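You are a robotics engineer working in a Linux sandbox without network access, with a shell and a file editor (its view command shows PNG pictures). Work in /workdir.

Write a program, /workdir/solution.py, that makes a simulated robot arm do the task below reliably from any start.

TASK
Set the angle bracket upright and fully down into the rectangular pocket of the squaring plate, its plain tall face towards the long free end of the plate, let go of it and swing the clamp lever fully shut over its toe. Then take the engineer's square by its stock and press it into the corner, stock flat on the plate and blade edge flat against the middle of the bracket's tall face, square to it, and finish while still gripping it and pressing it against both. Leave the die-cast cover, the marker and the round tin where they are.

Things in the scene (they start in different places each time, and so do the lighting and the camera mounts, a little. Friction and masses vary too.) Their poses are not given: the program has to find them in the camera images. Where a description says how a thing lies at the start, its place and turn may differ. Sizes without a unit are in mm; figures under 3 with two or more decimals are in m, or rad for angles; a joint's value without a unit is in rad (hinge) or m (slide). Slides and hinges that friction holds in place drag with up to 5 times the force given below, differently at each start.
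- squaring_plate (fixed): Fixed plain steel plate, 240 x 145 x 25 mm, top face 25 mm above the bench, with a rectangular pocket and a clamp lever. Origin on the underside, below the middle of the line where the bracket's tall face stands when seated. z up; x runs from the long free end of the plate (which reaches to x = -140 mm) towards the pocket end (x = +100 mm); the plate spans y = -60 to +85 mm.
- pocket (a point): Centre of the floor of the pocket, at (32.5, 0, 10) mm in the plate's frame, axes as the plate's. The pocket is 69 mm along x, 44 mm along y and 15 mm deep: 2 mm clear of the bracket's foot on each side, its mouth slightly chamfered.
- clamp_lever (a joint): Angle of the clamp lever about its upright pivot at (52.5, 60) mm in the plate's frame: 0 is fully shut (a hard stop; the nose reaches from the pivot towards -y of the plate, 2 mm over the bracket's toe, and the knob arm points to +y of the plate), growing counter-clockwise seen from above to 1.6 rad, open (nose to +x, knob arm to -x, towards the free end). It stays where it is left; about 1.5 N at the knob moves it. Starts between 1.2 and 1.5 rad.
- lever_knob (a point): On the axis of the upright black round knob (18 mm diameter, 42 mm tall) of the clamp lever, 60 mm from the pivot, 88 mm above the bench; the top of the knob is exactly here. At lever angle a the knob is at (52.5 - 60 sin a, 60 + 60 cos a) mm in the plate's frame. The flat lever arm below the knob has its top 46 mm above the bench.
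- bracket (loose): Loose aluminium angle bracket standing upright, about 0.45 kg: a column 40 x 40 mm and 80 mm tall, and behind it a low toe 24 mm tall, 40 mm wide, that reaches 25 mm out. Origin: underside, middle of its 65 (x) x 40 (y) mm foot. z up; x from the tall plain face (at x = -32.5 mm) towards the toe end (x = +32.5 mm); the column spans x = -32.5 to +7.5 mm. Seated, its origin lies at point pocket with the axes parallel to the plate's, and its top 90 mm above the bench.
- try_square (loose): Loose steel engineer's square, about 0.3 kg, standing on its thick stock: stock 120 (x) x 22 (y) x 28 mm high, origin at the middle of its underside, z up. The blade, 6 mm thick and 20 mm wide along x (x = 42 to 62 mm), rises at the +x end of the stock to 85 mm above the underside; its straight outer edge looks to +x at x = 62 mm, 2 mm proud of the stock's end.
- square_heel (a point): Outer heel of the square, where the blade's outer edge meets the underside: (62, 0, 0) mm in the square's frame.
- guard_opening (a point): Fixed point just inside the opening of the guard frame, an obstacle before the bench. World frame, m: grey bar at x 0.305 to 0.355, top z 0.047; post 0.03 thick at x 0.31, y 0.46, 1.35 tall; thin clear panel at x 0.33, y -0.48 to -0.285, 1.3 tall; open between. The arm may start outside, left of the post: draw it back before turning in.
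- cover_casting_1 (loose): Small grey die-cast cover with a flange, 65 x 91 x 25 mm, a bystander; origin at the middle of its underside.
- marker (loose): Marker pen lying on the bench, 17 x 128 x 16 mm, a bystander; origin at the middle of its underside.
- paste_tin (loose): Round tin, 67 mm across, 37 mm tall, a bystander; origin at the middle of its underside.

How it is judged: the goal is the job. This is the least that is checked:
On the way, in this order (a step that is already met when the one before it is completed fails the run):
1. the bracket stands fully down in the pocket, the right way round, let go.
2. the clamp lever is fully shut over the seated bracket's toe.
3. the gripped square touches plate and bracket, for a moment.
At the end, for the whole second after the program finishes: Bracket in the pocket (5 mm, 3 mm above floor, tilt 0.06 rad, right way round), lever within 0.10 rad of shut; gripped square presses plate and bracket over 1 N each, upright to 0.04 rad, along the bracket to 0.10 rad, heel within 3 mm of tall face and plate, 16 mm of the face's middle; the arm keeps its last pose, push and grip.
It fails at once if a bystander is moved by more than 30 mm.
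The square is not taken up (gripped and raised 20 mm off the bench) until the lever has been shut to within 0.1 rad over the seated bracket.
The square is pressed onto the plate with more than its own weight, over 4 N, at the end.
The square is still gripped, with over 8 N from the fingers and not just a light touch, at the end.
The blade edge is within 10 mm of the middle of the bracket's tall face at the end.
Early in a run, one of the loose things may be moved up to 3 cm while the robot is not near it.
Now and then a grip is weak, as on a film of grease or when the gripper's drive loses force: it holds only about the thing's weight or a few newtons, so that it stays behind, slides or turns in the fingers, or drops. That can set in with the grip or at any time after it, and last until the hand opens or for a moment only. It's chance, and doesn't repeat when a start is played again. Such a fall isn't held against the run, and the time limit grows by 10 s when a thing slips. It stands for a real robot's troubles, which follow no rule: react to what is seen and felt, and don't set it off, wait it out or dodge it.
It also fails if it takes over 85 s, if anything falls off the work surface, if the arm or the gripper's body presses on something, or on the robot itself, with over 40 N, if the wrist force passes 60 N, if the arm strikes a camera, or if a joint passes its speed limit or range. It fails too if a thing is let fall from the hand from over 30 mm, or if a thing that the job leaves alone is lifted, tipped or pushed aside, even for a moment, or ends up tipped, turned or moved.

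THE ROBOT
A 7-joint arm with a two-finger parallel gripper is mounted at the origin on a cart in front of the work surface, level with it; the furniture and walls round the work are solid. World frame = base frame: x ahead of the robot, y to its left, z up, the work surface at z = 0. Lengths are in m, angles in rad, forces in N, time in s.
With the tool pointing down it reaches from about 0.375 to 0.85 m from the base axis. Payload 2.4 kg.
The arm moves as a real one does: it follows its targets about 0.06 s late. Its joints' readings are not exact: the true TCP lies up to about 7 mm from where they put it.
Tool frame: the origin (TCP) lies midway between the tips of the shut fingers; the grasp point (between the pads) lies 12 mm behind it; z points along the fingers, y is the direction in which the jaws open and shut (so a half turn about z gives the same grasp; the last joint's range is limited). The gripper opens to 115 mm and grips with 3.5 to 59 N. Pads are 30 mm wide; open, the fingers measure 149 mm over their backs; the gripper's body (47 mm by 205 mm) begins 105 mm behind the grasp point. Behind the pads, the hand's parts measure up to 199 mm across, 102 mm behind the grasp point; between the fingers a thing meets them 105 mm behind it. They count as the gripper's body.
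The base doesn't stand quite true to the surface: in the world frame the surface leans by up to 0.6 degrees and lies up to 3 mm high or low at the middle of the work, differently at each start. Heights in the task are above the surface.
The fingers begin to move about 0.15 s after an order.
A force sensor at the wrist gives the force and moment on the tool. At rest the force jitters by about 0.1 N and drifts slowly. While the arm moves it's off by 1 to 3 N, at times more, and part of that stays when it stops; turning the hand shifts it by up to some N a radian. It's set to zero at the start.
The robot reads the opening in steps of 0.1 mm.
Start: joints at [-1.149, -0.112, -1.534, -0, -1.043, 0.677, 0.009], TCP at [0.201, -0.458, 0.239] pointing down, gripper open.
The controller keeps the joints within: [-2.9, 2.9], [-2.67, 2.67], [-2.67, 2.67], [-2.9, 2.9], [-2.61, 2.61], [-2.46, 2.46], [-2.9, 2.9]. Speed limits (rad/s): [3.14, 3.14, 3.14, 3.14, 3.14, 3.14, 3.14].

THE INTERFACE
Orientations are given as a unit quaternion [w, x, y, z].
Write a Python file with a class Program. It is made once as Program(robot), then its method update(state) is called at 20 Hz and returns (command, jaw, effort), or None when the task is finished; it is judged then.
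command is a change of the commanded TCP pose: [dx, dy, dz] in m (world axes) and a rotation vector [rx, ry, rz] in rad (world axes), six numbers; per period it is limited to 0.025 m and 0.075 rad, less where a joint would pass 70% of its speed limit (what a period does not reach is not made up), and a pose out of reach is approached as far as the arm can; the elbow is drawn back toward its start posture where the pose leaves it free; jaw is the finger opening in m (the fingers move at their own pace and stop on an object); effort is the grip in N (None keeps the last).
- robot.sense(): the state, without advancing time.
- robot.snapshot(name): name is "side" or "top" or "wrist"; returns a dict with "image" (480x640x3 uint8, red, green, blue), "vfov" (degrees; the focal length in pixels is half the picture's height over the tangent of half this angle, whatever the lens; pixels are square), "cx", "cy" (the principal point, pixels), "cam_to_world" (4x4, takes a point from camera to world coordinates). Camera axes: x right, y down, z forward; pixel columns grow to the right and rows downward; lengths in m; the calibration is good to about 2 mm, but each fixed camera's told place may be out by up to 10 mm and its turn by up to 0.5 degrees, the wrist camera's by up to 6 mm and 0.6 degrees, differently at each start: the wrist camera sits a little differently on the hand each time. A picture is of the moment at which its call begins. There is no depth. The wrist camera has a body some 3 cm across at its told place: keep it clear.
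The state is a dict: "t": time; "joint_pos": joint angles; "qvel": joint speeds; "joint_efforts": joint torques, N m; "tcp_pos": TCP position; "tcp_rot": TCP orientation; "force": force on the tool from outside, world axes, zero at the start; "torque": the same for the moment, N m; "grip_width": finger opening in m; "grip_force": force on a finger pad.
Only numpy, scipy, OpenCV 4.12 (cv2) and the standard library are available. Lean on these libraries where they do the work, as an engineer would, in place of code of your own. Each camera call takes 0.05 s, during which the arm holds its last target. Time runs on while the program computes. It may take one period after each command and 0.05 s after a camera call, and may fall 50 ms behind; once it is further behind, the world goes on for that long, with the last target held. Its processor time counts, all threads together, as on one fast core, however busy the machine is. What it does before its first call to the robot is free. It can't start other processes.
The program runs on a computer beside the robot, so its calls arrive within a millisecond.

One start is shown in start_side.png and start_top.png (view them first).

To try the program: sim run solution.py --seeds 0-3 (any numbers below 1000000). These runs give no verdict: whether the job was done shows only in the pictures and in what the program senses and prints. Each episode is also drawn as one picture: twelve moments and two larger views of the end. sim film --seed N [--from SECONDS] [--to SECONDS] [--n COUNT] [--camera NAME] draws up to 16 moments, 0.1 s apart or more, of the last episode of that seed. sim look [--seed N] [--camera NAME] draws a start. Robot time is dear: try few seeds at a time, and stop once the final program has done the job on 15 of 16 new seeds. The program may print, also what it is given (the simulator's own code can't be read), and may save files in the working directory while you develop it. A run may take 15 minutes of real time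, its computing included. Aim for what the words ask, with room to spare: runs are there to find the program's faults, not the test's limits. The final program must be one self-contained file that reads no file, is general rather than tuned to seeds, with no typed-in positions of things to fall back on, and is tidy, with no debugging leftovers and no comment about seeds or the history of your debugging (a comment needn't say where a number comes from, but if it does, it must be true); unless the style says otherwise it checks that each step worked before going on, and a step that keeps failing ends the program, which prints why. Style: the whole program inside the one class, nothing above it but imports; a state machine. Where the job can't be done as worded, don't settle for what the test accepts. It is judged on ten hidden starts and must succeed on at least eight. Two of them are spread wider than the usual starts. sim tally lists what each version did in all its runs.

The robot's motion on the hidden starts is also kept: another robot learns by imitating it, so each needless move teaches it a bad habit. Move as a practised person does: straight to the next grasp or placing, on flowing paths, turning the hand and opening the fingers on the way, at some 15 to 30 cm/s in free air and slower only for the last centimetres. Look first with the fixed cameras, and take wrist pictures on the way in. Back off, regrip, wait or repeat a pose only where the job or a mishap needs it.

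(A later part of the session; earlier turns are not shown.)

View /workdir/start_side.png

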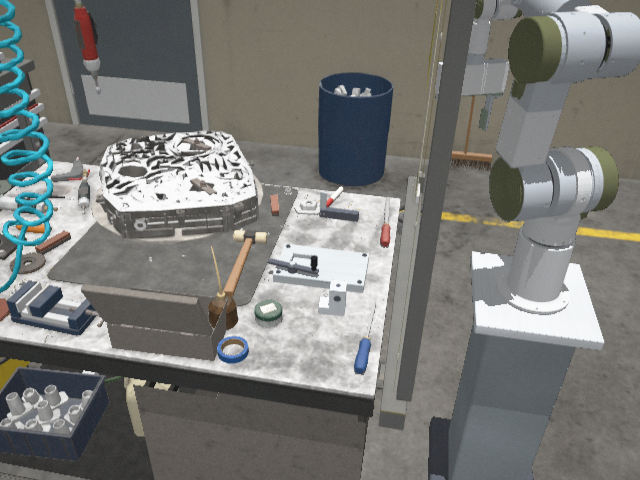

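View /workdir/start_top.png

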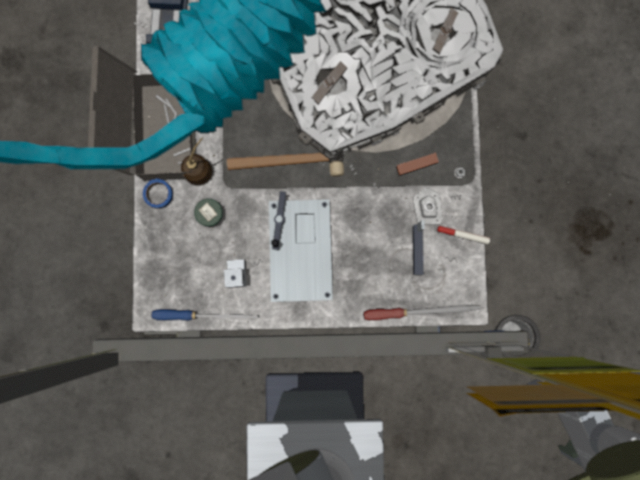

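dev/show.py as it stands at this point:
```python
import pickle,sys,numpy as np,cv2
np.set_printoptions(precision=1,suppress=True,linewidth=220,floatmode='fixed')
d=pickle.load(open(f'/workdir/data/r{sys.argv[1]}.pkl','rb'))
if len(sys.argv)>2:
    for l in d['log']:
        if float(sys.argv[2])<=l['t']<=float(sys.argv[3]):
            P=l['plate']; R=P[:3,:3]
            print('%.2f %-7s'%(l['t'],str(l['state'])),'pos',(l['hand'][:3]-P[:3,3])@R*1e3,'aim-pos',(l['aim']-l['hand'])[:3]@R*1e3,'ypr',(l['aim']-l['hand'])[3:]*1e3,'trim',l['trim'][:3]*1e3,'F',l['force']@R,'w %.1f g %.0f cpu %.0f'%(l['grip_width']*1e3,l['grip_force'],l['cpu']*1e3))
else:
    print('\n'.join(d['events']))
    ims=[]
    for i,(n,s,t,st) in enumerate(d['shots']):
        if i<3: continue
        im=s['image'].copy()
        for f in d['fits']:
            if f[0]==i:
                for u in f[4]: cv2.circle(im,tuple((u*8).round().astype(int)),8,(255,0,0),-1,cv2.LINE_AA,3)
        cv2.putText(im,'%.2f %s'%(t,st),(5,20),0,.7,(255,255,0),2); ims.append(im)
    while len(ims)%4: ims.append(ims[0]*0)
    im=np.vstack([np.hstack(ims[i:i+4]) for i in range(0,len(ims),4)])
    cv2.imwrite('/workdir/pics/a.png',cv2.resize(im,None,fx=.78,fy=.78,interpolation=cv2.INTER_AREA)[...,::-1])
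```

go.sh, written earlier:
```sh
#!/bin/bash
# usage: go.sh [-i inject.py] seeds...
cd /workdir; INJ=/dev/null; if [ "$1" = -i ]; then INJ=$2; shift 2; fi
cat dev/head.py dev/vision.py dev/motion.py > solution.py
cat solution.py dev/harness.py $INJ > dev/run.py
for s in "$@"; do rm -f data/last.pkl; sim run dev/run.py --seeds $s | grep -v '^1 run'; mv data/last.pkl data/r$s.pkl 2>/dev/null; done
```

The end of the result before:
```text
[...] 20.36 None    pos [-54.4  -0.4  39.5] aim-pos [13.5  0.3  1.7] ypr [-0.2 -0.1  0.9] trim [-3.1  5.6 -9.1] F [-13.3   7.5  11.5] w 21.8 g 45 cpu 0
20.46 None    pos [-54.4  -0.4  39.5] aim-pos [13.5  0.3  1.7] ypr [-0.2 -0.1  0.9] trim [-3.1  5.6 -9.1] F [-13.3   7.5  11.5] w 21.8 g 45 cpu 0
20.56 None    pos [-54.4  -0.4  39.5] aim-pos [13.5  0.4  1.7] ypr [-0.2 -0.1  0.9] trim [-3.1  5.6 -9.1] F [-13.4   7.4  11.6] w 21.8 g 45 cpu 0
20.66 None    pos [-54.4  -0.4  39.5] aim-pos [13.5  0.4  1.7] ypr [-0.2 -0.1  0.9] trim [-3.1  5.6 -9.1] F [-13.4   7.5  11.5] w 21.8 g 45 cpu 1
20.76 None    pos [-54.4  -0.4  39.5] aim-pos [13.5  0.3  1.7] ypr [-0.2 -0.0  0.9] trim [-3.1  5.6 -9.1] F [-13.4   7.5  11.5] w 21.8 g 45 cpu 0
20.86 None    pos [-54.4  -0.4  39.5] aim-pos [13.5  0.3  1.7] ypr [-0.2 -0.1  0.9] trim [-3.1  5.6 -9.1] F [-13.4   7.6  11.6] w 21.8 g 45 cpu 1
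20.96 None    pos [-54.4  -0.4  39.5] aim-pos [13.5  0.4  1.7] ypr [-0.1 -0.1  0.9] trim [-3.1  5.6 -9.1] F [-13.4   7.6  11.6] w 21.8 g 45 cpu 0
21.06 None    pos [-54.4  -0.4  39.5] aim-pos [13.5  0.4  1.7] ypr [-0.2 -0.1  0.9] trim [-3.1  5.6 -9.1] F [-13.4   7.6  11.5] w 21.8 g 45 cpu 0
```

```bash
cd /workdir && sim run solution.py --seeds 306-310 | grep -v drawn
```

```text
seed 306: ran (18.42 s, 0.38 s of it while the program computed)
  peaks (forces smoothed over 0.04 s; joint_speed as a share of its limit): {'wrist_N': 17.26, 'joint_speed': 0.44}
  printed:
    7.5 s: the bracket caught on the pocket's rim, trying again
    Done at 17.1 s: the square is pressed on the bracket with 14 N and on the plate with 12 N
seed 307: ran (22.21 s, 0.46 s of it while the program computed)
  peaks (forces smoothed over 0.04 s; joint_speed as a share of its limit): {'wrist_N': 19.39, 'joint_speed': 0.51}
  printed:
    5.3 s: the grip on the bracket is weak, trying again
    Done at 20.9 s: the square is pressed on the bracket with 14 N and on the plate with 11 N
seed 308: ran (17.65 s, 0.35 s of it while the program computed)
  peaks (forces smoothed over 0.04 s; joint_speed as a share of its limit): {'wrist_N': 20.1, 'joint_speed': 0.43}
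  printed:
    3.8 s: the bracket has been moved, trying again
    Done at 16.4 s: the square is pressed on the bracket with 14 N and on the plate with 12 N
seed 309: ran (16.96 s, 0.36 s of it while the program computed)
  peaks (forces smoothed over 0.04 s; joint_speed as a share of its limit): {'wrist_N': 18.95, 'joint_speed': 0.54}
  printed:
    Done at 15.7 s: the square is pressed on the bracket with 14 N and on the plate with 15 N
seed 310: ran (17.22 s, 0.32 s of it while the program computed)
  peaks (forces smoothed over 0.04 s; joint_speed as a share of its limit): {'wrist_N': 22.48, 'joint_speed': 0.44}
  printed:
    Done at 15.9 s: the square is pressed on the bracket with 13 N and on the plate with 13 N
5 run
```

```bash
cd /workdir && dev/go.sh 306 308; python3 dev/show.py 308 | head -14;  python3 dev/show.py 306; python3 dev/show.py 306 6.2 9
```

View /workdir/pics/a.png

```text
seed 306: ran (18.07 s, 0.33 s of it while the program computed)
  peaks (forces smoothed over 0.04 s; joint_speed as a share of its limit): {'wrist_N': 17.14, 'joint_speed': 0.44}
  printed:
    Done at 15.6 s: the square is pressed on the bracket with 15 N and on the plate with 13 N
    min guard gap 0.033 lean 0.00 max cpu 56 ms
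seed 306 drawn, picture: /workdir/pics/film_108_306.png
seed 308: ran (17.72 s, 0.32 s of it while the program computed)
  peaks (forces smoothed over 0.04 s; joint_speed as a share of its limit): {'wrist_N': 20.62, 'joint_speed': 0.43}
  printed:
    Done at 15.3 s: the square is pressed on the bracket with 14 N and on the plate with 12 N
    min guard gap 0.027 lean 0.00 max cpu 52 ms
seed 308 drawn, picture: /workdir/pics/film_109_308.png
  0.00 lever 1.340 score 0.59
  confirm bracket 0.51
  confirm square 0.71
  confirm square 0.71
  pads m=0.95
0.00 -> reach
  3.02 reach loc bracket m=0.89 w=[ 475.7 -233.3  -10.1] ypr=[ 0.054 -0.001  0.001]  hand=[  -4.1  -45.2 -157.1] [ 0.083 -0.078 -0.006] moved [-14.7  28.  -10.1]
3.02 -> sink
  3.62 sink loc bracket m=0.77 w=[ 477.6 -233.6   -7.9] ypr=[ 0.051 -0.003  0.   ]  hand=[ 3.240e+01  1.000e-01 -1.028e+02] [ 0.001 -0.2   -0.   ] moved [ 1.9 -0.3  2.2]
4.07 -> grip
4.47 -> carry
  5.67 carry hold bracket m=0.78 w=[ 581.7 -108.9   45. ] ypr=[0.017 0.001 0.002]  hand=[ 15.5   0.1 -42.1] [ 0.002 -0.1   -0.   ]
  5.67 carry loc plate m=0.78 w=[579.8 -73.4  -5.5] ypr=[0.002 0.003 0.   ]  hand=[ 19.2  35.6 -92.6] [-0.013 -0.098 -0.001] moved [-3.5 -0.7  2.4]
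  6.17 align hold bracket m=0.76 w=[610.5 -72.   31.1] ypr=[0.004 0.006 0.002]  hand=[ 15.4   0.1 -42.2] [ 0.004 -0.1   -0.   ]
  0.00 lever 1.260 score 0.76
  confirm bracket 0.66
  confirm square 0.54
  confirm square 0.57
  pads m=0.95
0.00 -> reach
  3.17 reach loc bracket m=0.81 w=[ 490.  -287.    -8.6] ypr=[0.511 0.001 0.005]  hand=[ -14.   -52.5 -144.9] [ 0.216 -0.082 -0.02 ] moved [-11.6  -1.8  -8.6]
3.17 -> sink
  3.67 sink loc bracket m=0.81 w=[ 491.2 -287.3   -6.2] ypr=[ 0.507 -0.002  0.005]  hand=[  20.4   -1.5 -112.3] [ 0.014 -0.096  0.001] moved [ 1.2 -0.3  2.4]
4.12 -> grip
4.53 -> carry
  6.22 carry hold bracket m=0.69 w=[578.7  -8.8  49.3] ypr=[ 0.309 -0.004 -0.003]  hand=[ 16.1   0.3 -44.3] [ 0.008 -0.1   -0.001]
  6.22 carry loc plate m=0.76 w=[549.2  18.8  -1.2] ypr=[0.265 0.005 0.003]  hand=[  1.   35.6 -96.4] [-0.036 -0.091  0.01 ] moved [-11.3  -5.7   5. ]
  6.72 align hold bracket m=0.68 w=[582.5  26.5  38.2] ypr=[ 0.27  -0.003 -0.002]  hand=[ 16.1   0.2 -44.4] [ 0.012 -0.1   -0.001]
  6.72 align loc plate m=0.77 w=[550.3  20.2  -0.6] ypr=[0.266 0.004 0.001]  hand=[-12.7   2.4 -86.2] [ 0.008 -0.092  0.002] moved [1.2 1.4 0.7]
6.72 -> seat
7.72 -> release
  7.97 release loc bracket m=0.63 w=[582.7  28.9   6.8] ypr=[ 0.267  0.004 -0.002]  hand=[ 15.1   0.1 -41.9] [ 0.013 -0.092 -0.004] moved [1.  0.2 0.7]
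  7.97 lever 1.240 score 0.48
7.97 -> swing
  10.57 lever 0.000 score 0.54
10.97 -> reach
  11.53 reach loc square m=0.79 w=[504.2 253.8  -2.2] ypr=[-0.164  0.005  0.001]  hand=[ -57.2   28.1 -109.9] [ 0.376  0.007 -0.001] moved [7.  0.1 1.7]
11.53 -> sink
  12.18 sink loc square m=0.73 w=[503.6 254.3  -3.6] ypr=[-0.157  0.002 -0.002]  hand=[ -5.7  -0.7 -80.7] [ 0.009  0.004 -0.006] moved [-0.6  0.5 -1.5]
12.62 -> grip
13.03 -> carry
  14.78 align hold square m=0.69 w=[482.1   1.8  31.9] ypr=[ 0.265  0.    -0.001]  hand=[ -4.8   0.3 -10.4] [-0.001  0.     0.   ]
14.78 -> press
15.62 -> None
6.22 carry   pos [ 10.4 -33.5  96.1] aim-pos [ 8.6 15.5 -3.4] ypr [-16.5   3.5   3.4] trim [-1.8  5.3 -8.2] F [-2.3  1.4 -5.4] w 40.0 g 45 cpu 39
6.33 carry   pos [ 18.5 -21.2  95.5] aim-pos [ 2.7  9.3 -2.7] ypr [-18.8   7.3   0.5] trim [-1.8  5.3 -8.3] F [-0.0  3.9 -5.4] w 40.0 g 45 cpu 0
6.38 carry   pos [ 18.3 -20.5  95.6] aim-pos [ 4.2 13.4 -3.3] ypr [-12.5   2.2   3.8] trim [-1.8  5.3 -8.3] F [-4.9 -5.3 -4.8] w 40.0 g 45 cpu 0
6.42 carry   pos [ 20.2 -15.2  95.2] aim-pos [ 2.8 11.6 -4.1] ypr [-10.1   1.3   3.6] trim [-1.8  5.3 -8.3] F [-2.8 -1.2 -5.5] w 40.0 g 45 cpu 0
6.47 carry   pos [22.8 -7.7 94.6] aim-pos [-0.1  6.4 -5.4] ypr [-11.3   2.9   1.6] trim [-1.8  5.3 -8.3] F [-1.9  1.7 -5.5] w 40.0 g 45 cpu 0
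6.53 carry   pos [24.1 -2.9 93.9] aim-pos [-2.4  2.6 -7.1] ypr [-9.8  3.3 -0.2] trim [-1.8  5.3 -8.4] F [-1.8  2.8 -5.8] w 40.0 g 45 cpu 0
6.58 carry   pos [24.2 -1.6 93.2] aim-pos [-3.2  1.4 -9.1] ypr [-6.2  2.7  0.6] trim [-1.8  5.3 -8.4] F [-2.4  0.3 -4.9] w 40.0 g 45 cpu 0
6.62 carry   pos [24.2 -1.4 91.6] aim-pos [ -3.3   1.2 -10.1] ypr [-2.8  4.6  1.7] trim [-1.8  5.3 -8.4] F [-2.3  0.1 -3.4] w 40.0 g 45 cpu 0
6.67 carry   pos [23.8 -1.5 88.2] aim-pos [-2.9  1.3 -8.7] ypr [-1.0  5.5  2.1] trim [-2.1  5.3 -8.8] F [-2.2 -0.6 -5.2] w 40.0 g 45 cpu 0
6.72 seat    pos [20.6 -2.3 83.7] aim-pos [-0.6  1.5 -6.8] ypr [-1.6  2.5  1.5] trim [-2.3  5.4 -8.8] F [-3.0  0.4 -6.6] w 40.0 g 45 cpu 30
6.83 seat    pos [18.3 -1.1 78.1] aim-pos [ 2.0  0.5 -3.1] ypr [-1.9 -3.0 -0.9] trim [-2.2  5.4 -8.8] F [-3.3  0.5 -6.9] w 40.0 g 45 cpu 0
6.88 seat    pos [18.7 -1.1 77.3] aim-pos [ 1.8  0.7 -4.4] ypr [-1.0 -2.7 -0.8] trim [-2.0  5.5 -8.8] F [-4.4  0.7 -4.7] w 40.0 g 45 cpu 0
6.92 seat    pos [21.3 -1.7 76.0] aim-pos [-0.6  1.4 -5.0] ypr [0.0 2.4 0.4] trim [-2.2  5.5 -8.8] F [-2.7  1.0 -4.6] w 40.0 g 45 cpu 0
6.97 seat    pos [22.7 -1.9 73.8] aim-pos [-1.9  1.7 -3.5] ypr [0.6 5.3 1.0] trim [-2.4  5.6 -8.8] F [-1.7  0.4 -5.1] w 40.0 g 45 cpu 0
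7.03 seat    pos [21.9 -1.6 71.4] aim-pos [-1.0  1.5 -1.7] ypr [0.8 3.0 0.6] trim [-2.6  5.7 -8.8] F [-2.1 -1.0 -5.7] w 40.0 g 45 cpu 0
7.08 seat    pos [20.0 -0.7 69.4] aim-pos [ 0.8  0.6 -1.7] ypr [ 0.7 -1.6 -0.9] trim [-2.5  5.8 -8.8] F [-4.0  0.0 -6.1] w 40.0 g 45 cpu 0
7.12 seat    pos [19.3 -0.1 68.4] aim-pos [ 1.6 -0.0 -2.7] ypr [ 0.4 -3.5 -1.5] trim [-2.4  5.8 -8.8] F [-4.0  0.3 -5.8] w 40.0 g 45 cpu 0
7.17 seat    pos [20.4 -0.1 67.8] aim-pos [ 0.5  0.0 -4.1] ypr [ 0.1 -0.9 -0.8] trim [-2.3  5.8 -8.8] F [-4.4 -0.4 -4.7] w 40.0 g 45 cpu 0
7.22 seat    pos [21.9 -0.3 66.3] aim-pos [-1.0  0.2 -4.6] ypr [-0.5  2.4 -0.2] trim [-2.4  5.8 -8.8] F [-2.3 -0.7 -4.2] w 40.0 g 45 cpu 0
7.28 seat    pos [21.5  0.0 63.9] aim-pos [-0.6 -0.1 -4.2] ypr [-0.1  1.6 -0.5] trim [-2.5  5.8 -8.8] F [-2.8  0.3 -5.7] w 40.0 g 45 cpu 0
7.33 seat    pos [21.2  0.2 61.4] aim-pos [-0.3 -0.2 -3.7] ypr [-0.3  0.8 -0.5] trim [-2.5  5.8 -8.8] F [-2.4 -0.4 -6.2] w 40.0 g 45 cpu 0
7.38 seat    pos [20.8  0.4 59.2] aim-pos [ 0.2 -0.4 -2.6] ypr [-0.3 -0.2 -0.8] trim [-2.5  5.7 -8.8] F [-2.9  0.3 -6.0] w 40.0 g 45 cpu 0
7.42 seat    pos [20.7  0.4 57.1] aim-pos [ 0.3 -0.5 -1.6] ypr [-0.3 -0.5 -0.9] trim [-2.4  5.7 -8.8] F [-2.9  0.2 -5.7] w 40.0 g 45 cpu 0
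7.47 seat    pos [20.6  0.4 55.5] aim-pos [ 0.3 -0.5 -1.1] ypr [-0.3 -0.8 -0.9] trim [-2.4  5.6 -8.8] F [-2.7  0.1 -5.6] w 40.0 g 45 cpu 0
7.53 seat    pos [20.5  0.5 54.6] aim-pos [ 0.4 -0.5 -1.3] ypr [-0.3 -1.0 -0.9] trim [-2.3  5.6 -8.8] F [-3.1 -0.0 -5.3] w 40.0 g 45 cpu 0
7.58 seat    pos [20.9  0.4 53.9] aim-pos [ 0.0 -0.5 -1.7] ypr [-0.3 -0.1 -0.7] trim [-2.3  5.6 -8.8] F [-3.3  0.2 -5.6] w 40.0 g 45 cpu 0
7.62 seat    pos [21.5  0.3 53.1] aim-pos [-0.6 -0.3 -2.0] ypr [-0.3  1.3 -0.5] trim [-2.4  5.5 -8.8] F [-2.6  0.2 -5.5] w 40.0 g 45 cpu 0
7.67 seat    pos [21.8  0.2 52.6] aim-pos [-0.8 -0.3 -2.6] ypr [-0.6  1.5 -0.3] trim [-2.4  5.5 -8.8] F [-3.4  0.2 -4.0] w 40.0 g 45 cpu 0
7.72 release pos [21.8  0.2 55.8] aim-pos [-0.8 -0.2 -2.5] ypr [-0.4  1.4 -0.3] trim [-2.4  5.5 -8.8] F [-4.0  0.5  5.3] w 40.0 g 45 cpu 0
7.78 release pos [21.8  0.2 55.8] aim-pos [-0.8 -0.2 -2.5] ypr [-0.4  1.3 -0.2] trim [-2.4  5.5 -8.8] F [-4.4  0.8  9.8] w 40.0 g 45 cpu 0
7.83 release pos [21.8  0.2 55.8] aim-pos [-0.8 -0.2 -2.5] ypr [-0.4  1.2 -0.2] trim [-2.4  5.5 -8.8] F [-4.7  1.1 10.6] w 40.0 g 45 cpu 0
7.88 release pos [21.8  0.2 55.8] aim-pos [-0.8 -0.2 -2.5] ypr [-0.4  1.3 -0.2] trim [-2.4  5.5 -8.8] F [-4.5  0.9 10.4] w 40.0 g 45 cpu 0
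7.92 release pos [23.0  0.0 54.9] aim-pos [-2.0 -0.1 -1.6] ypr [-0.1  4.4  0.2] trim [-2.4  5.5 -8.8] F [-1.3 -0.2  0.2] w 42.6 g 0 cpu 0
7.97 swing   pos [22.4  0.1 53.6] aim-pos [-1.5 -0.1  0.0] ypr [-0.0  3.4 -0.0] trim [-2.6  5.4 -8.8] F [-2.6  0.4 -1.0] w 47.5 g 0 cpu 24
8.07 swing   pos [22.3  0.1 53.3] aim-pos [-1.3 -0.2  1.3] ypr [-0.2  3.0 -0.0] trim [-2.7  5.4 -8.8] F [-2.4 -0.4 -0.6] w 53.1 g 0 cpu 0
8.12 swing   pos [21.9  0.2 53.4] aim-pos [-0.9 -0.2  3.2] ypr [-0.2  2.2 -0.2] trim [-2.8  5.3 -8.8] F [-3.5 -0.1 -0.3] w 53.7 g 0 cpu 0
8.18 swing   pos [22.2  0.1 53.2] aim-pos [-1.2 -0.1  6.4] ypr [-0.1  2.8 -0.1] trim [-2.9  5.3 -8.7] F [-2.4 -0.4 -0.3] w 53.9 g 0 cpu 0
8.22 swing   pos [21.8  0.2 53.3] aim-pos [-0.8 -0.2 11.1] ypr [-0.1  2.0 -0.2] trim [-2.9  5.3 -8.7] F [-2.4  0.5 -0.4] w 54.0 g 0 cpu 0
8.28 swing   pos [19.8  0.6 53.7] aim-pos [ 1.1 -0.7 16.8] ypr [-0.1 -2.7 -1.2] trim [-2.9  5.3 -8.6] F [-2.2  0.9 -1.7] w 54.0 g 0 cpu 0
8.32 swing   pos [16.3  1.3 56.5] aim-pos [ 4.7 -1.4 21.3] ypr [  0.1 -10.8  -2.8] trim [-2.8  5.3 -8.6] F [-3.3  0.7 -1.6] w 54.0 g 0 cpu 1
8.38 swing   pos [15.6  1.4 62.8] aim-pos [ 5.2 -0.9 22.6] ypr [ -0.2 -13.3  -3.1] trim [-2.8  5.3 -8.5] F [-3.5 -0.4 -2.2] w 54.0 g 0 cpu 0
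8.43 swing   pos [17.7  1.0 72.1] aim-pos [ 2.5  1.3 20.2] ypr [ -1.8 -10.8  -2.0] trim [-2.7  5.3 -8.5] F [-3.8 -0.6 -1.2] w 54.0 g 0 cpu 0
8.47 swing   pos [20.3  0.5 82.4] aim-pos [-1.1  5.0 15.6] ypr [-4.8 -7.8 -0.3] trim [-2.7  5.3 -8.4] F [-3.1 -1.4 -1.2] w 54.0 g 0 cpu 0
8.53 swing   pos [21.7  0.9 91.6] aim-pos [-3.9  9.2 10.5] ypr [-6.5 -7.0  1.6] trim [-2.8  5.3 -8.4] F [-3.4 -1.3  0.2] w 54.0 g 0 cpu 0
8.57 swing   pos [21.2  3.3 98.9] aim-pos [-5.4 12.9  5.8] ypr [-9.0 -9.5  3.0] trim [-2.8  5.3 -8.5] F [-2.9 -0.7 -0.1] w 54.0 g 0 cpu 0
8.62 swing   pos [ 20.3   7.1 105.1] aim-pos [-6.9 16.7  0.7] ypr [-11.9 -12.9   4.8] trim [-2.8  5.3 -8.5] F [-1.5 -1.1  0.9] w 54.0 g 0 cpu 0
8.68 swing   pos [ 18.5  12.7 109.5] aim-pos [-7.8 19.5 -3.5] ypr [-14.0 -15.8   5.5] trim [-2.8  5.3 -8.6] F [-2.5 -0.2  1.8] w 51.4 g 0 cpu 0
8.72 swing   pos [ 16.7  20.2 111.1] aim-pos [-8.7 20.6 -5.1] ypr [-15.4 -16.1   5.3] trim [-2.9  5.3 -8.6] F [-1.7  0.0  0.2] w 46.3 g 0 cpu 0
8.78 swing   pos [ 13.3  29.1 110.9] aim-pos [-8.0 20.2 -4.9] ypr [-16.4 -18.2   4.4] trim [-2.9  5.3 -8.7] F [-2.5  0.9 -0.4] w 40.6 g 0 cpu 0
8.82 swing   pos [  9.6  38.5 110.4] aim-pos [-6.9 19.1 -4.8] ypr [-16.9 -19.9   3.6] trim [-2.9  5.3 -8.7] F [-2.2  0.7 -0.7] w 35.2 g 0 cpu 0
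8.88 swing   pos [  6.5  47.3 110.3] aim-pos [-6.0 17.4 -6.1] ypr [-16.1 -18.8   3.3] trim [-2.9  5.3 -8.8] F [-2.8  1.2 -1.6] w 33.2 g 0 cpu 0
8.93 swing   pos [  4.0  55.7 110.3] aim-pos [-5.4 14.7 -9.1] ypr [-14.5 -15.0   3.2] trim [-2.9  5.3 -8.8] F [-4.1 -0.2  0.8] w 32.4 g 0 cpu 0
8.97 swing   pos [  2.3  63.4 109.8] aim-pos [ -5.0  11.4 -13.1] ypr [-12.8  -9.5   2.9] trim [-2.9  5.3 -8.9] F [-3.2  0.1  0.2] w 32.1 g 0 cpu 0
```

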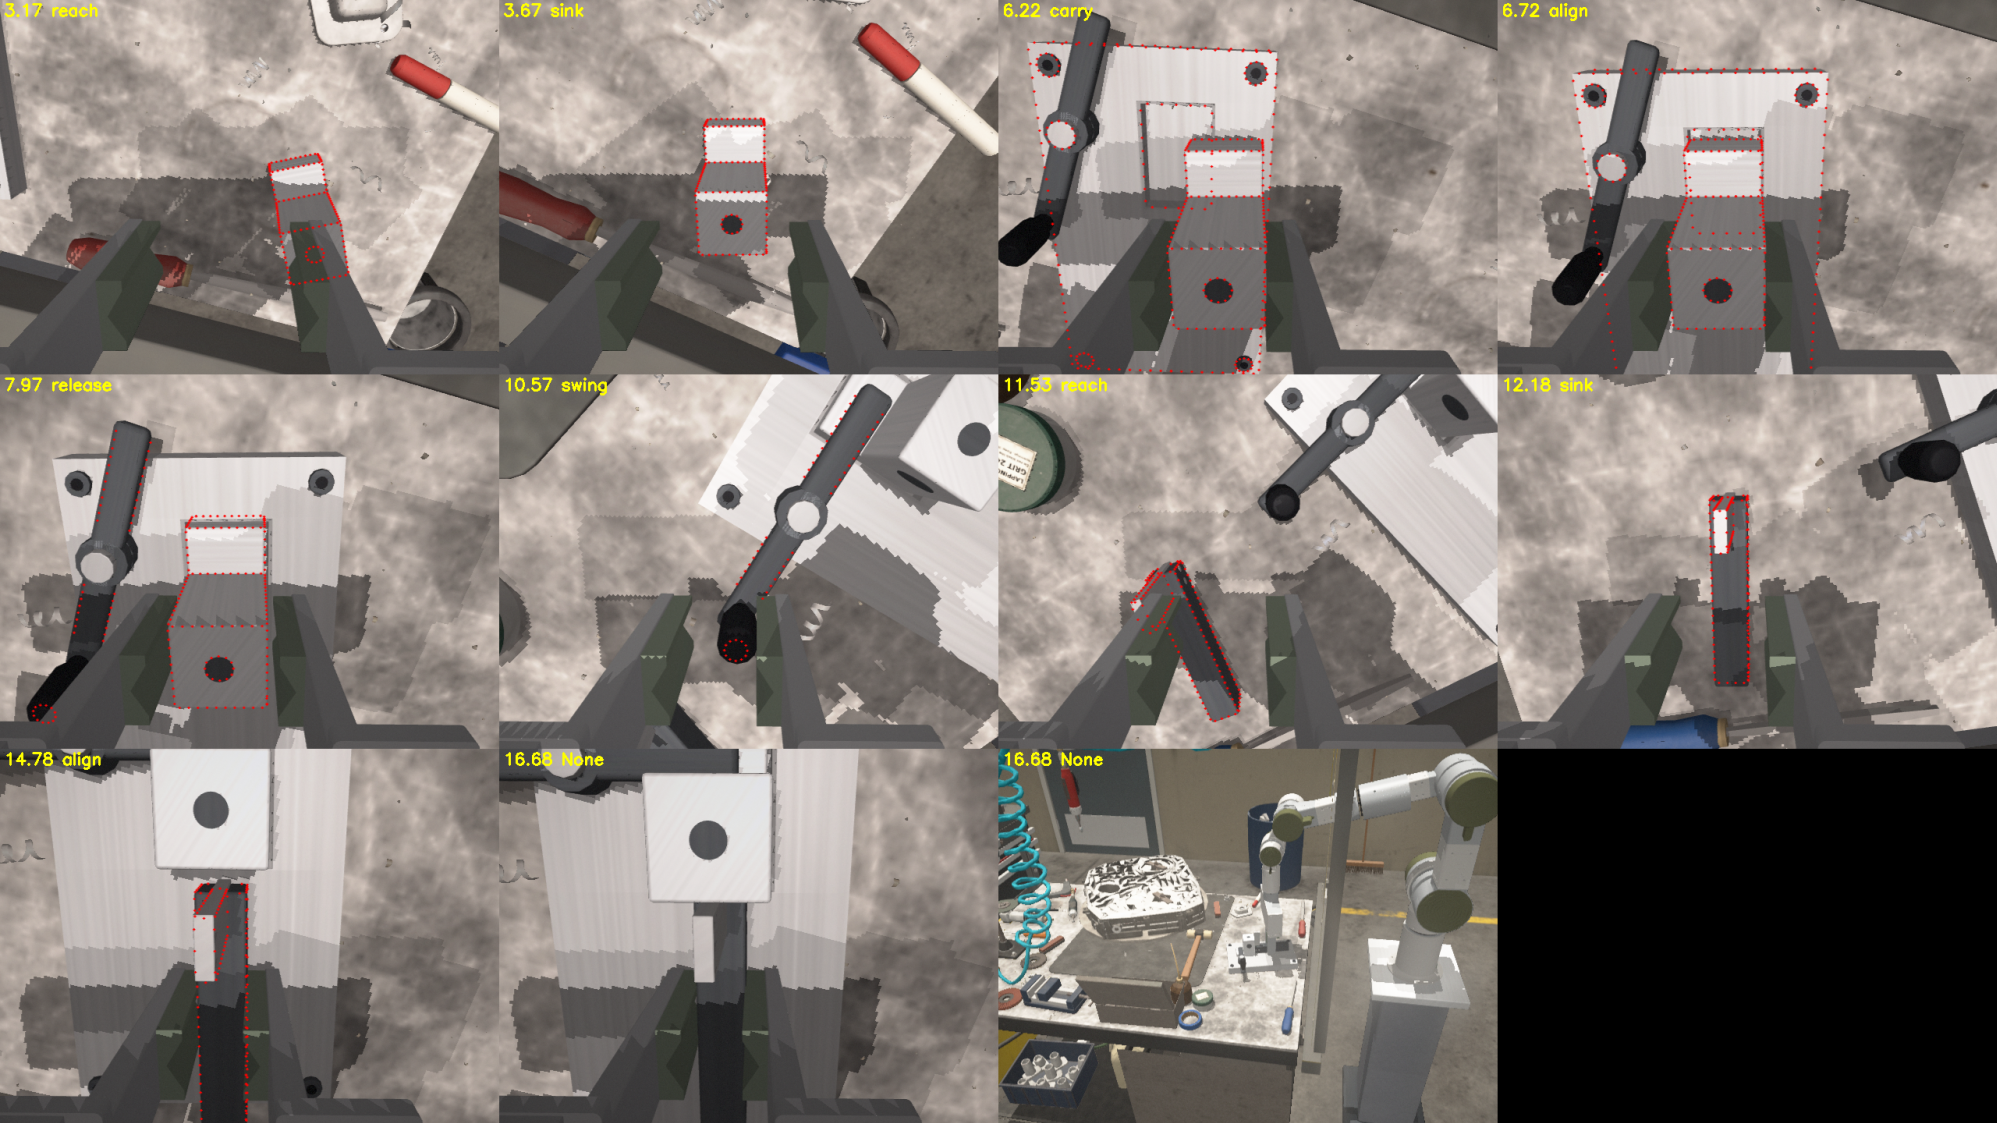

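```bash
cd /workdir && sim run solution.py --seeds 311-315 | grep -v drawn; python3 - <<'E'
import cv2,glob,numpy as np
ims=[]
for s in range(300,316):
    f=sorted(glob.glob(f'pics/film_*_{s}.png'),key=lambda f:int(f.split('_')[1]))[0]
    im=cv2.imread(f); a=np.hstack([cv2.resize(im[675:1125,100:450],(233,300)),cv2.resize(im[830:1020,730:1080],(552,300))])
    cv2.putText(a,str(s),(240,22),0,.8,(0,255,255),2); ims.append(cv2.resize(a,None,fx=.8,fy=.8,interpolation=cv2.INTER_AREA))
ims+=[ims[0]*0]*2
cv2.imwrite('pics/a.png',np.vstack([np.hstack(ims[i:i+3]) for i in range(0,18,3)]))
E
```

View /workdir/pics/a.png

```text
seed 311: ran (16.83 s, 0.33 s of it while the program computed)
  peaks (forces smoothed over 0.04 s; joint_speed as a share of its limit): {'wrist_N': 18.45, 'joint_speed': 0.47}
  printed:
    Done at 15.5 s: the square is pressed on the bracket with 14 N and on the plate with 13 N
seed 312: ran (17.72 s, 0.33 s of it while the program computed)
  peaks (forces smoothed over 0.04 s; joint_speed as a share of its limit): {'wrist_N': 19.15, 'joint_speed': 0.51}
  printed:
    Done at 16.4 s: the square is pressed on the bracket with 14 N and on the plate with 12 N
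seed 313: ran (17.03 s, 0.33 s of it while the program computed)
  peaks (forces smoothed over 0.04 s; joint_speed as a share of its limit): {'wrist_N': 18.38, 'joint_speed': 0.43}
  printed:
    Done at 15.7 s: the square is pressed on the bracket with 14 N and on the plate with 14 N
seed 314: ran (17.73 s, 0.33 s of it while the program computed)
  peaks (forces smoothed over 0.04 s; joint_speed as a share of its limit): {'wrist_N': 20.53, 'joint_speed': 0.53}
  printed:
    Done at 16.4 s: the square is pressed on the bracket with 14 N and on the plate with 13 N
seed 315: ran (17.81 s, 0.31 s of it while the program computed)
  peaks (forces smoothed over 0.04 s; joint_speed as a share of its limit): {'wrist_N': 19.51, 'joint_speed': 0.43}
  printed:
    Done at 16.5 s: the square is pressed on the bracket with 14 N and on the plate with 13 N
5 run
```

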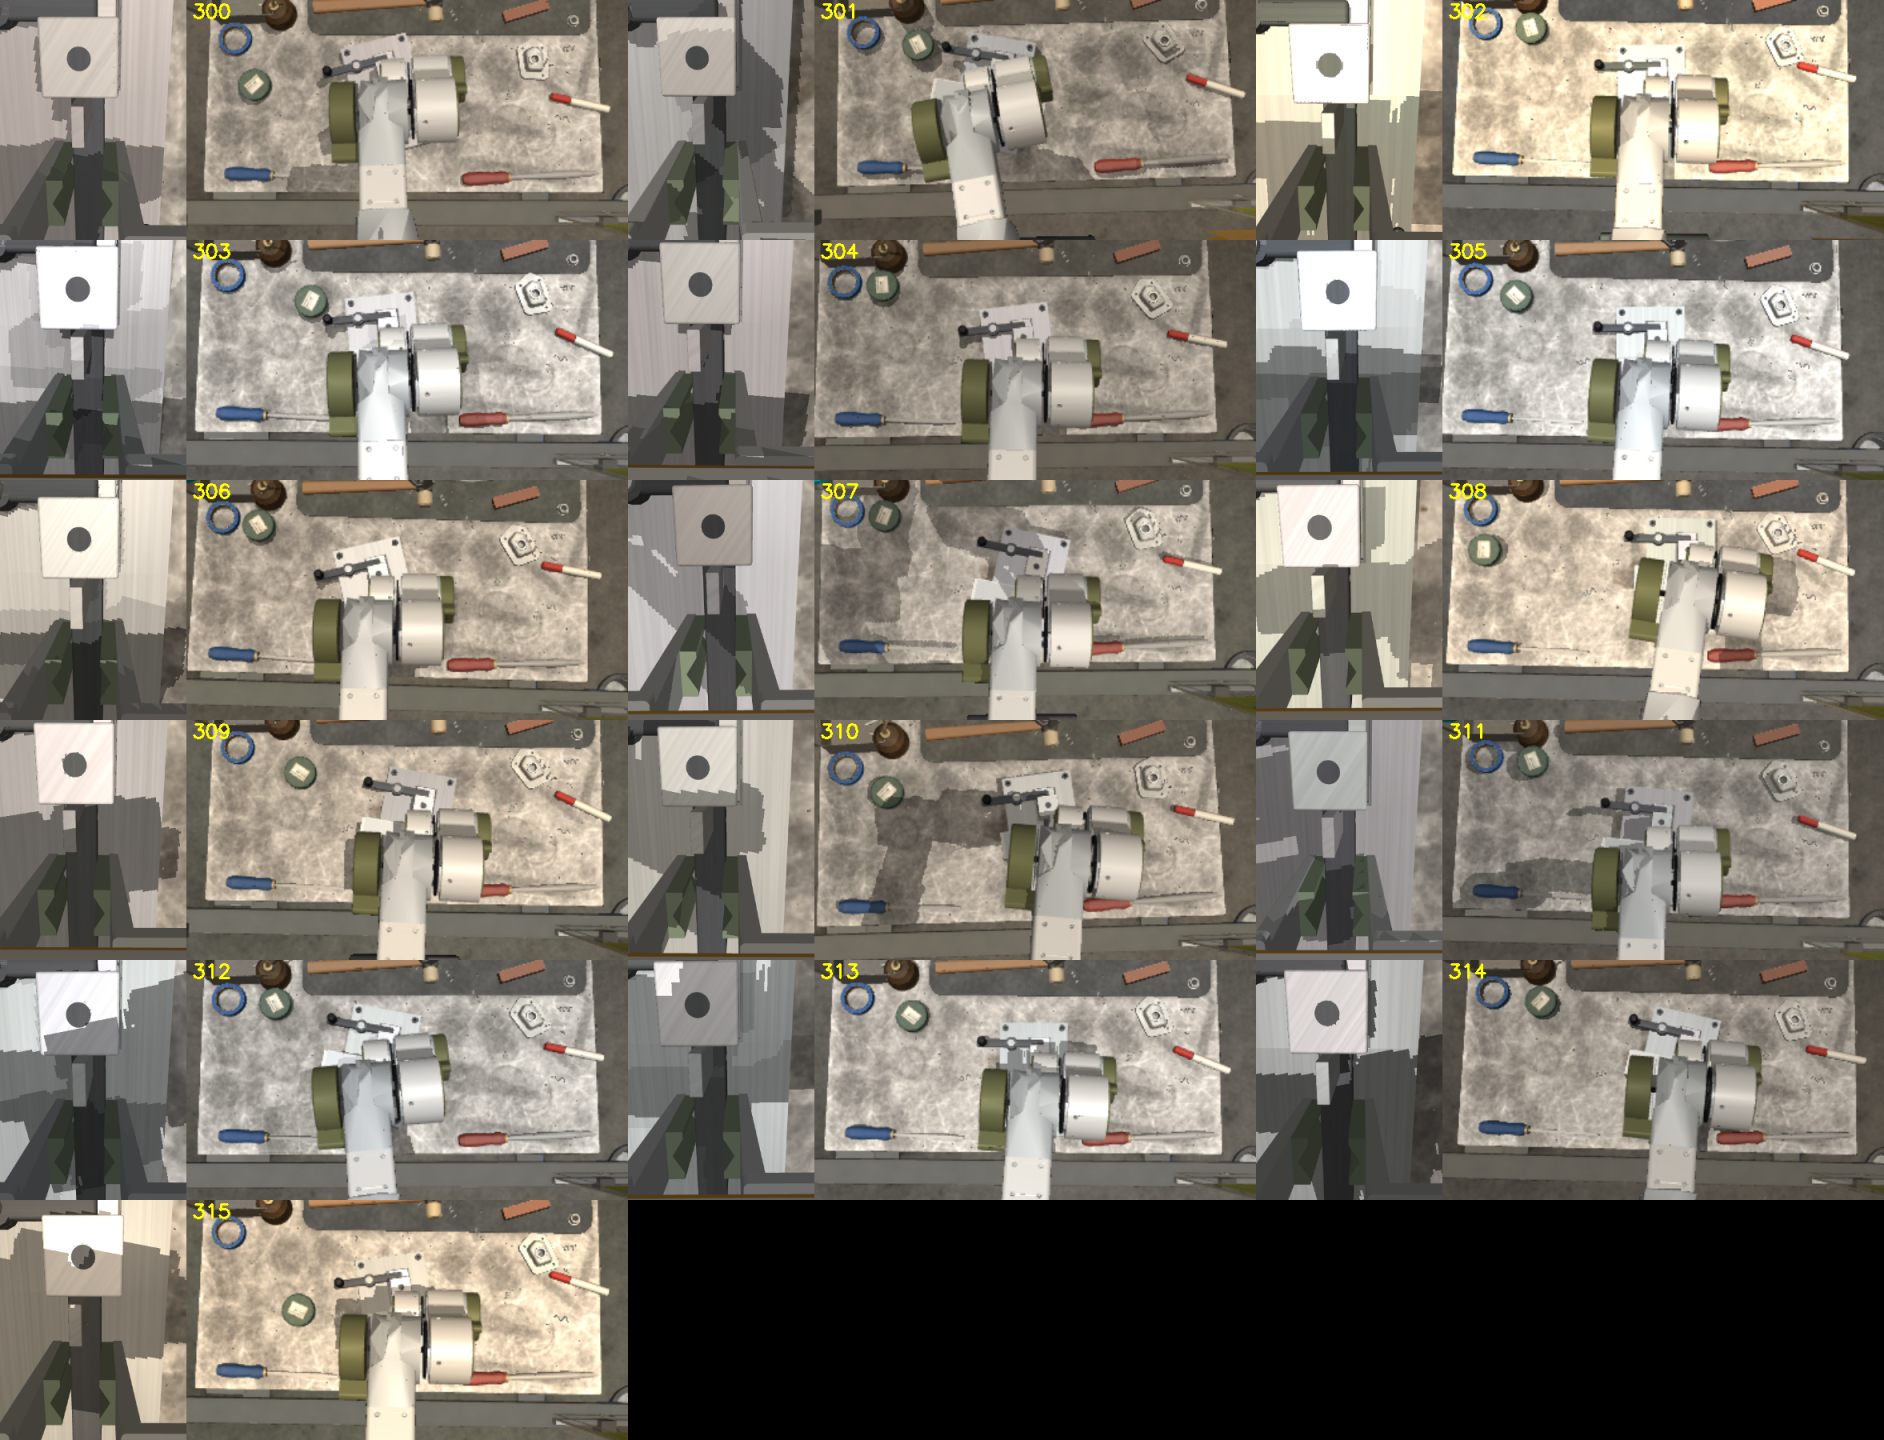

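```bash
cd /workdir && sim tally | tail -9; head -6 solution.py; grep -nE "^[^ ]|open\(|pickle|seed|debug" solution.py; grep -n "print(" solution.py; python3 - <<'E'
import re
s=open('solution.py').read()
print([n for n in set(re.findall(r'def (_\w+)',s)+re.findall(r'\b([A-Z_]{4,})\b',s)) if len(re.findall(r'\b'+n+r'\b',s))<2])
E
```

```text
version 11, dev/run.py: 2 runs, on seeds 4,9; peak wrist force 20 N, highest fall 0 mm, largest shift of a thing to be left alone 0 mm
version 12, dev/run.py: 6 runs, on seeds 100-105; peak wrist force 19 N, highest fall 0 mm, largest shift of a thing to be left alone 0 mm
version 13, dev/run.py: 2 runs, on seeds 103,105; peak wrist force 18 N, highest fall 0 mm, largest shift of a thing to be left alone 0 mm
version 14, dev/run.py: 1 runs, on seeds 235; peak wrist force 19 N, highest fall 0 mm, largest shift of a thing to be left alone 0 mm
version 15, dev/run.py: 1 runs, on seeds 200; peak wrist force 9 N, highest fall 20 mm, largest shift of a thing to be left alone 0 mm
version 16, dev/run.py: 1 runs, on seeds 201; peak wrist force 9 N, highest fall 14 mm, largest shift of a thing to be left alone 0 mm
version 17, dev/run.py: 1 runs, on seeds 202; peak wrist force 21 N, highest fall 18 mm, largest shift of a thing to be left alone 0 mm
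version 18, solution.py as it stands: 16 runs, on seeds 300-315; peak wrist force 22 N, highest fall 0 mm, largest shift of a thing to be left alone 0 mm
version 19, dev/run.py: 3 runs, on seeds 303,306,308; peak wrist force 21 N, highest fall 1 mm, largest shift of a thing to be left alone 0 mm
import cv2
import numpy as np
from scipy.spatial.transform import Rotation


class Program:
1:import cv2
2:import numpy as np
3:from scipy.spatial.transform import Rotation
6:class Program:
114:        print(f"Stopped at {self.now:.1f} s: {reason}")
121:        print(f"{self.now:.1f} s: {reason}, trying again")
950:        print(f"Done at {self.now:.1f} s: the square is pressed on the bracket with {ahead:.0f} N "
['__init__', 'MORPH_BLACKHAT', 'MORPH_ELLIPSE', 'INTER_LINEAR']
```

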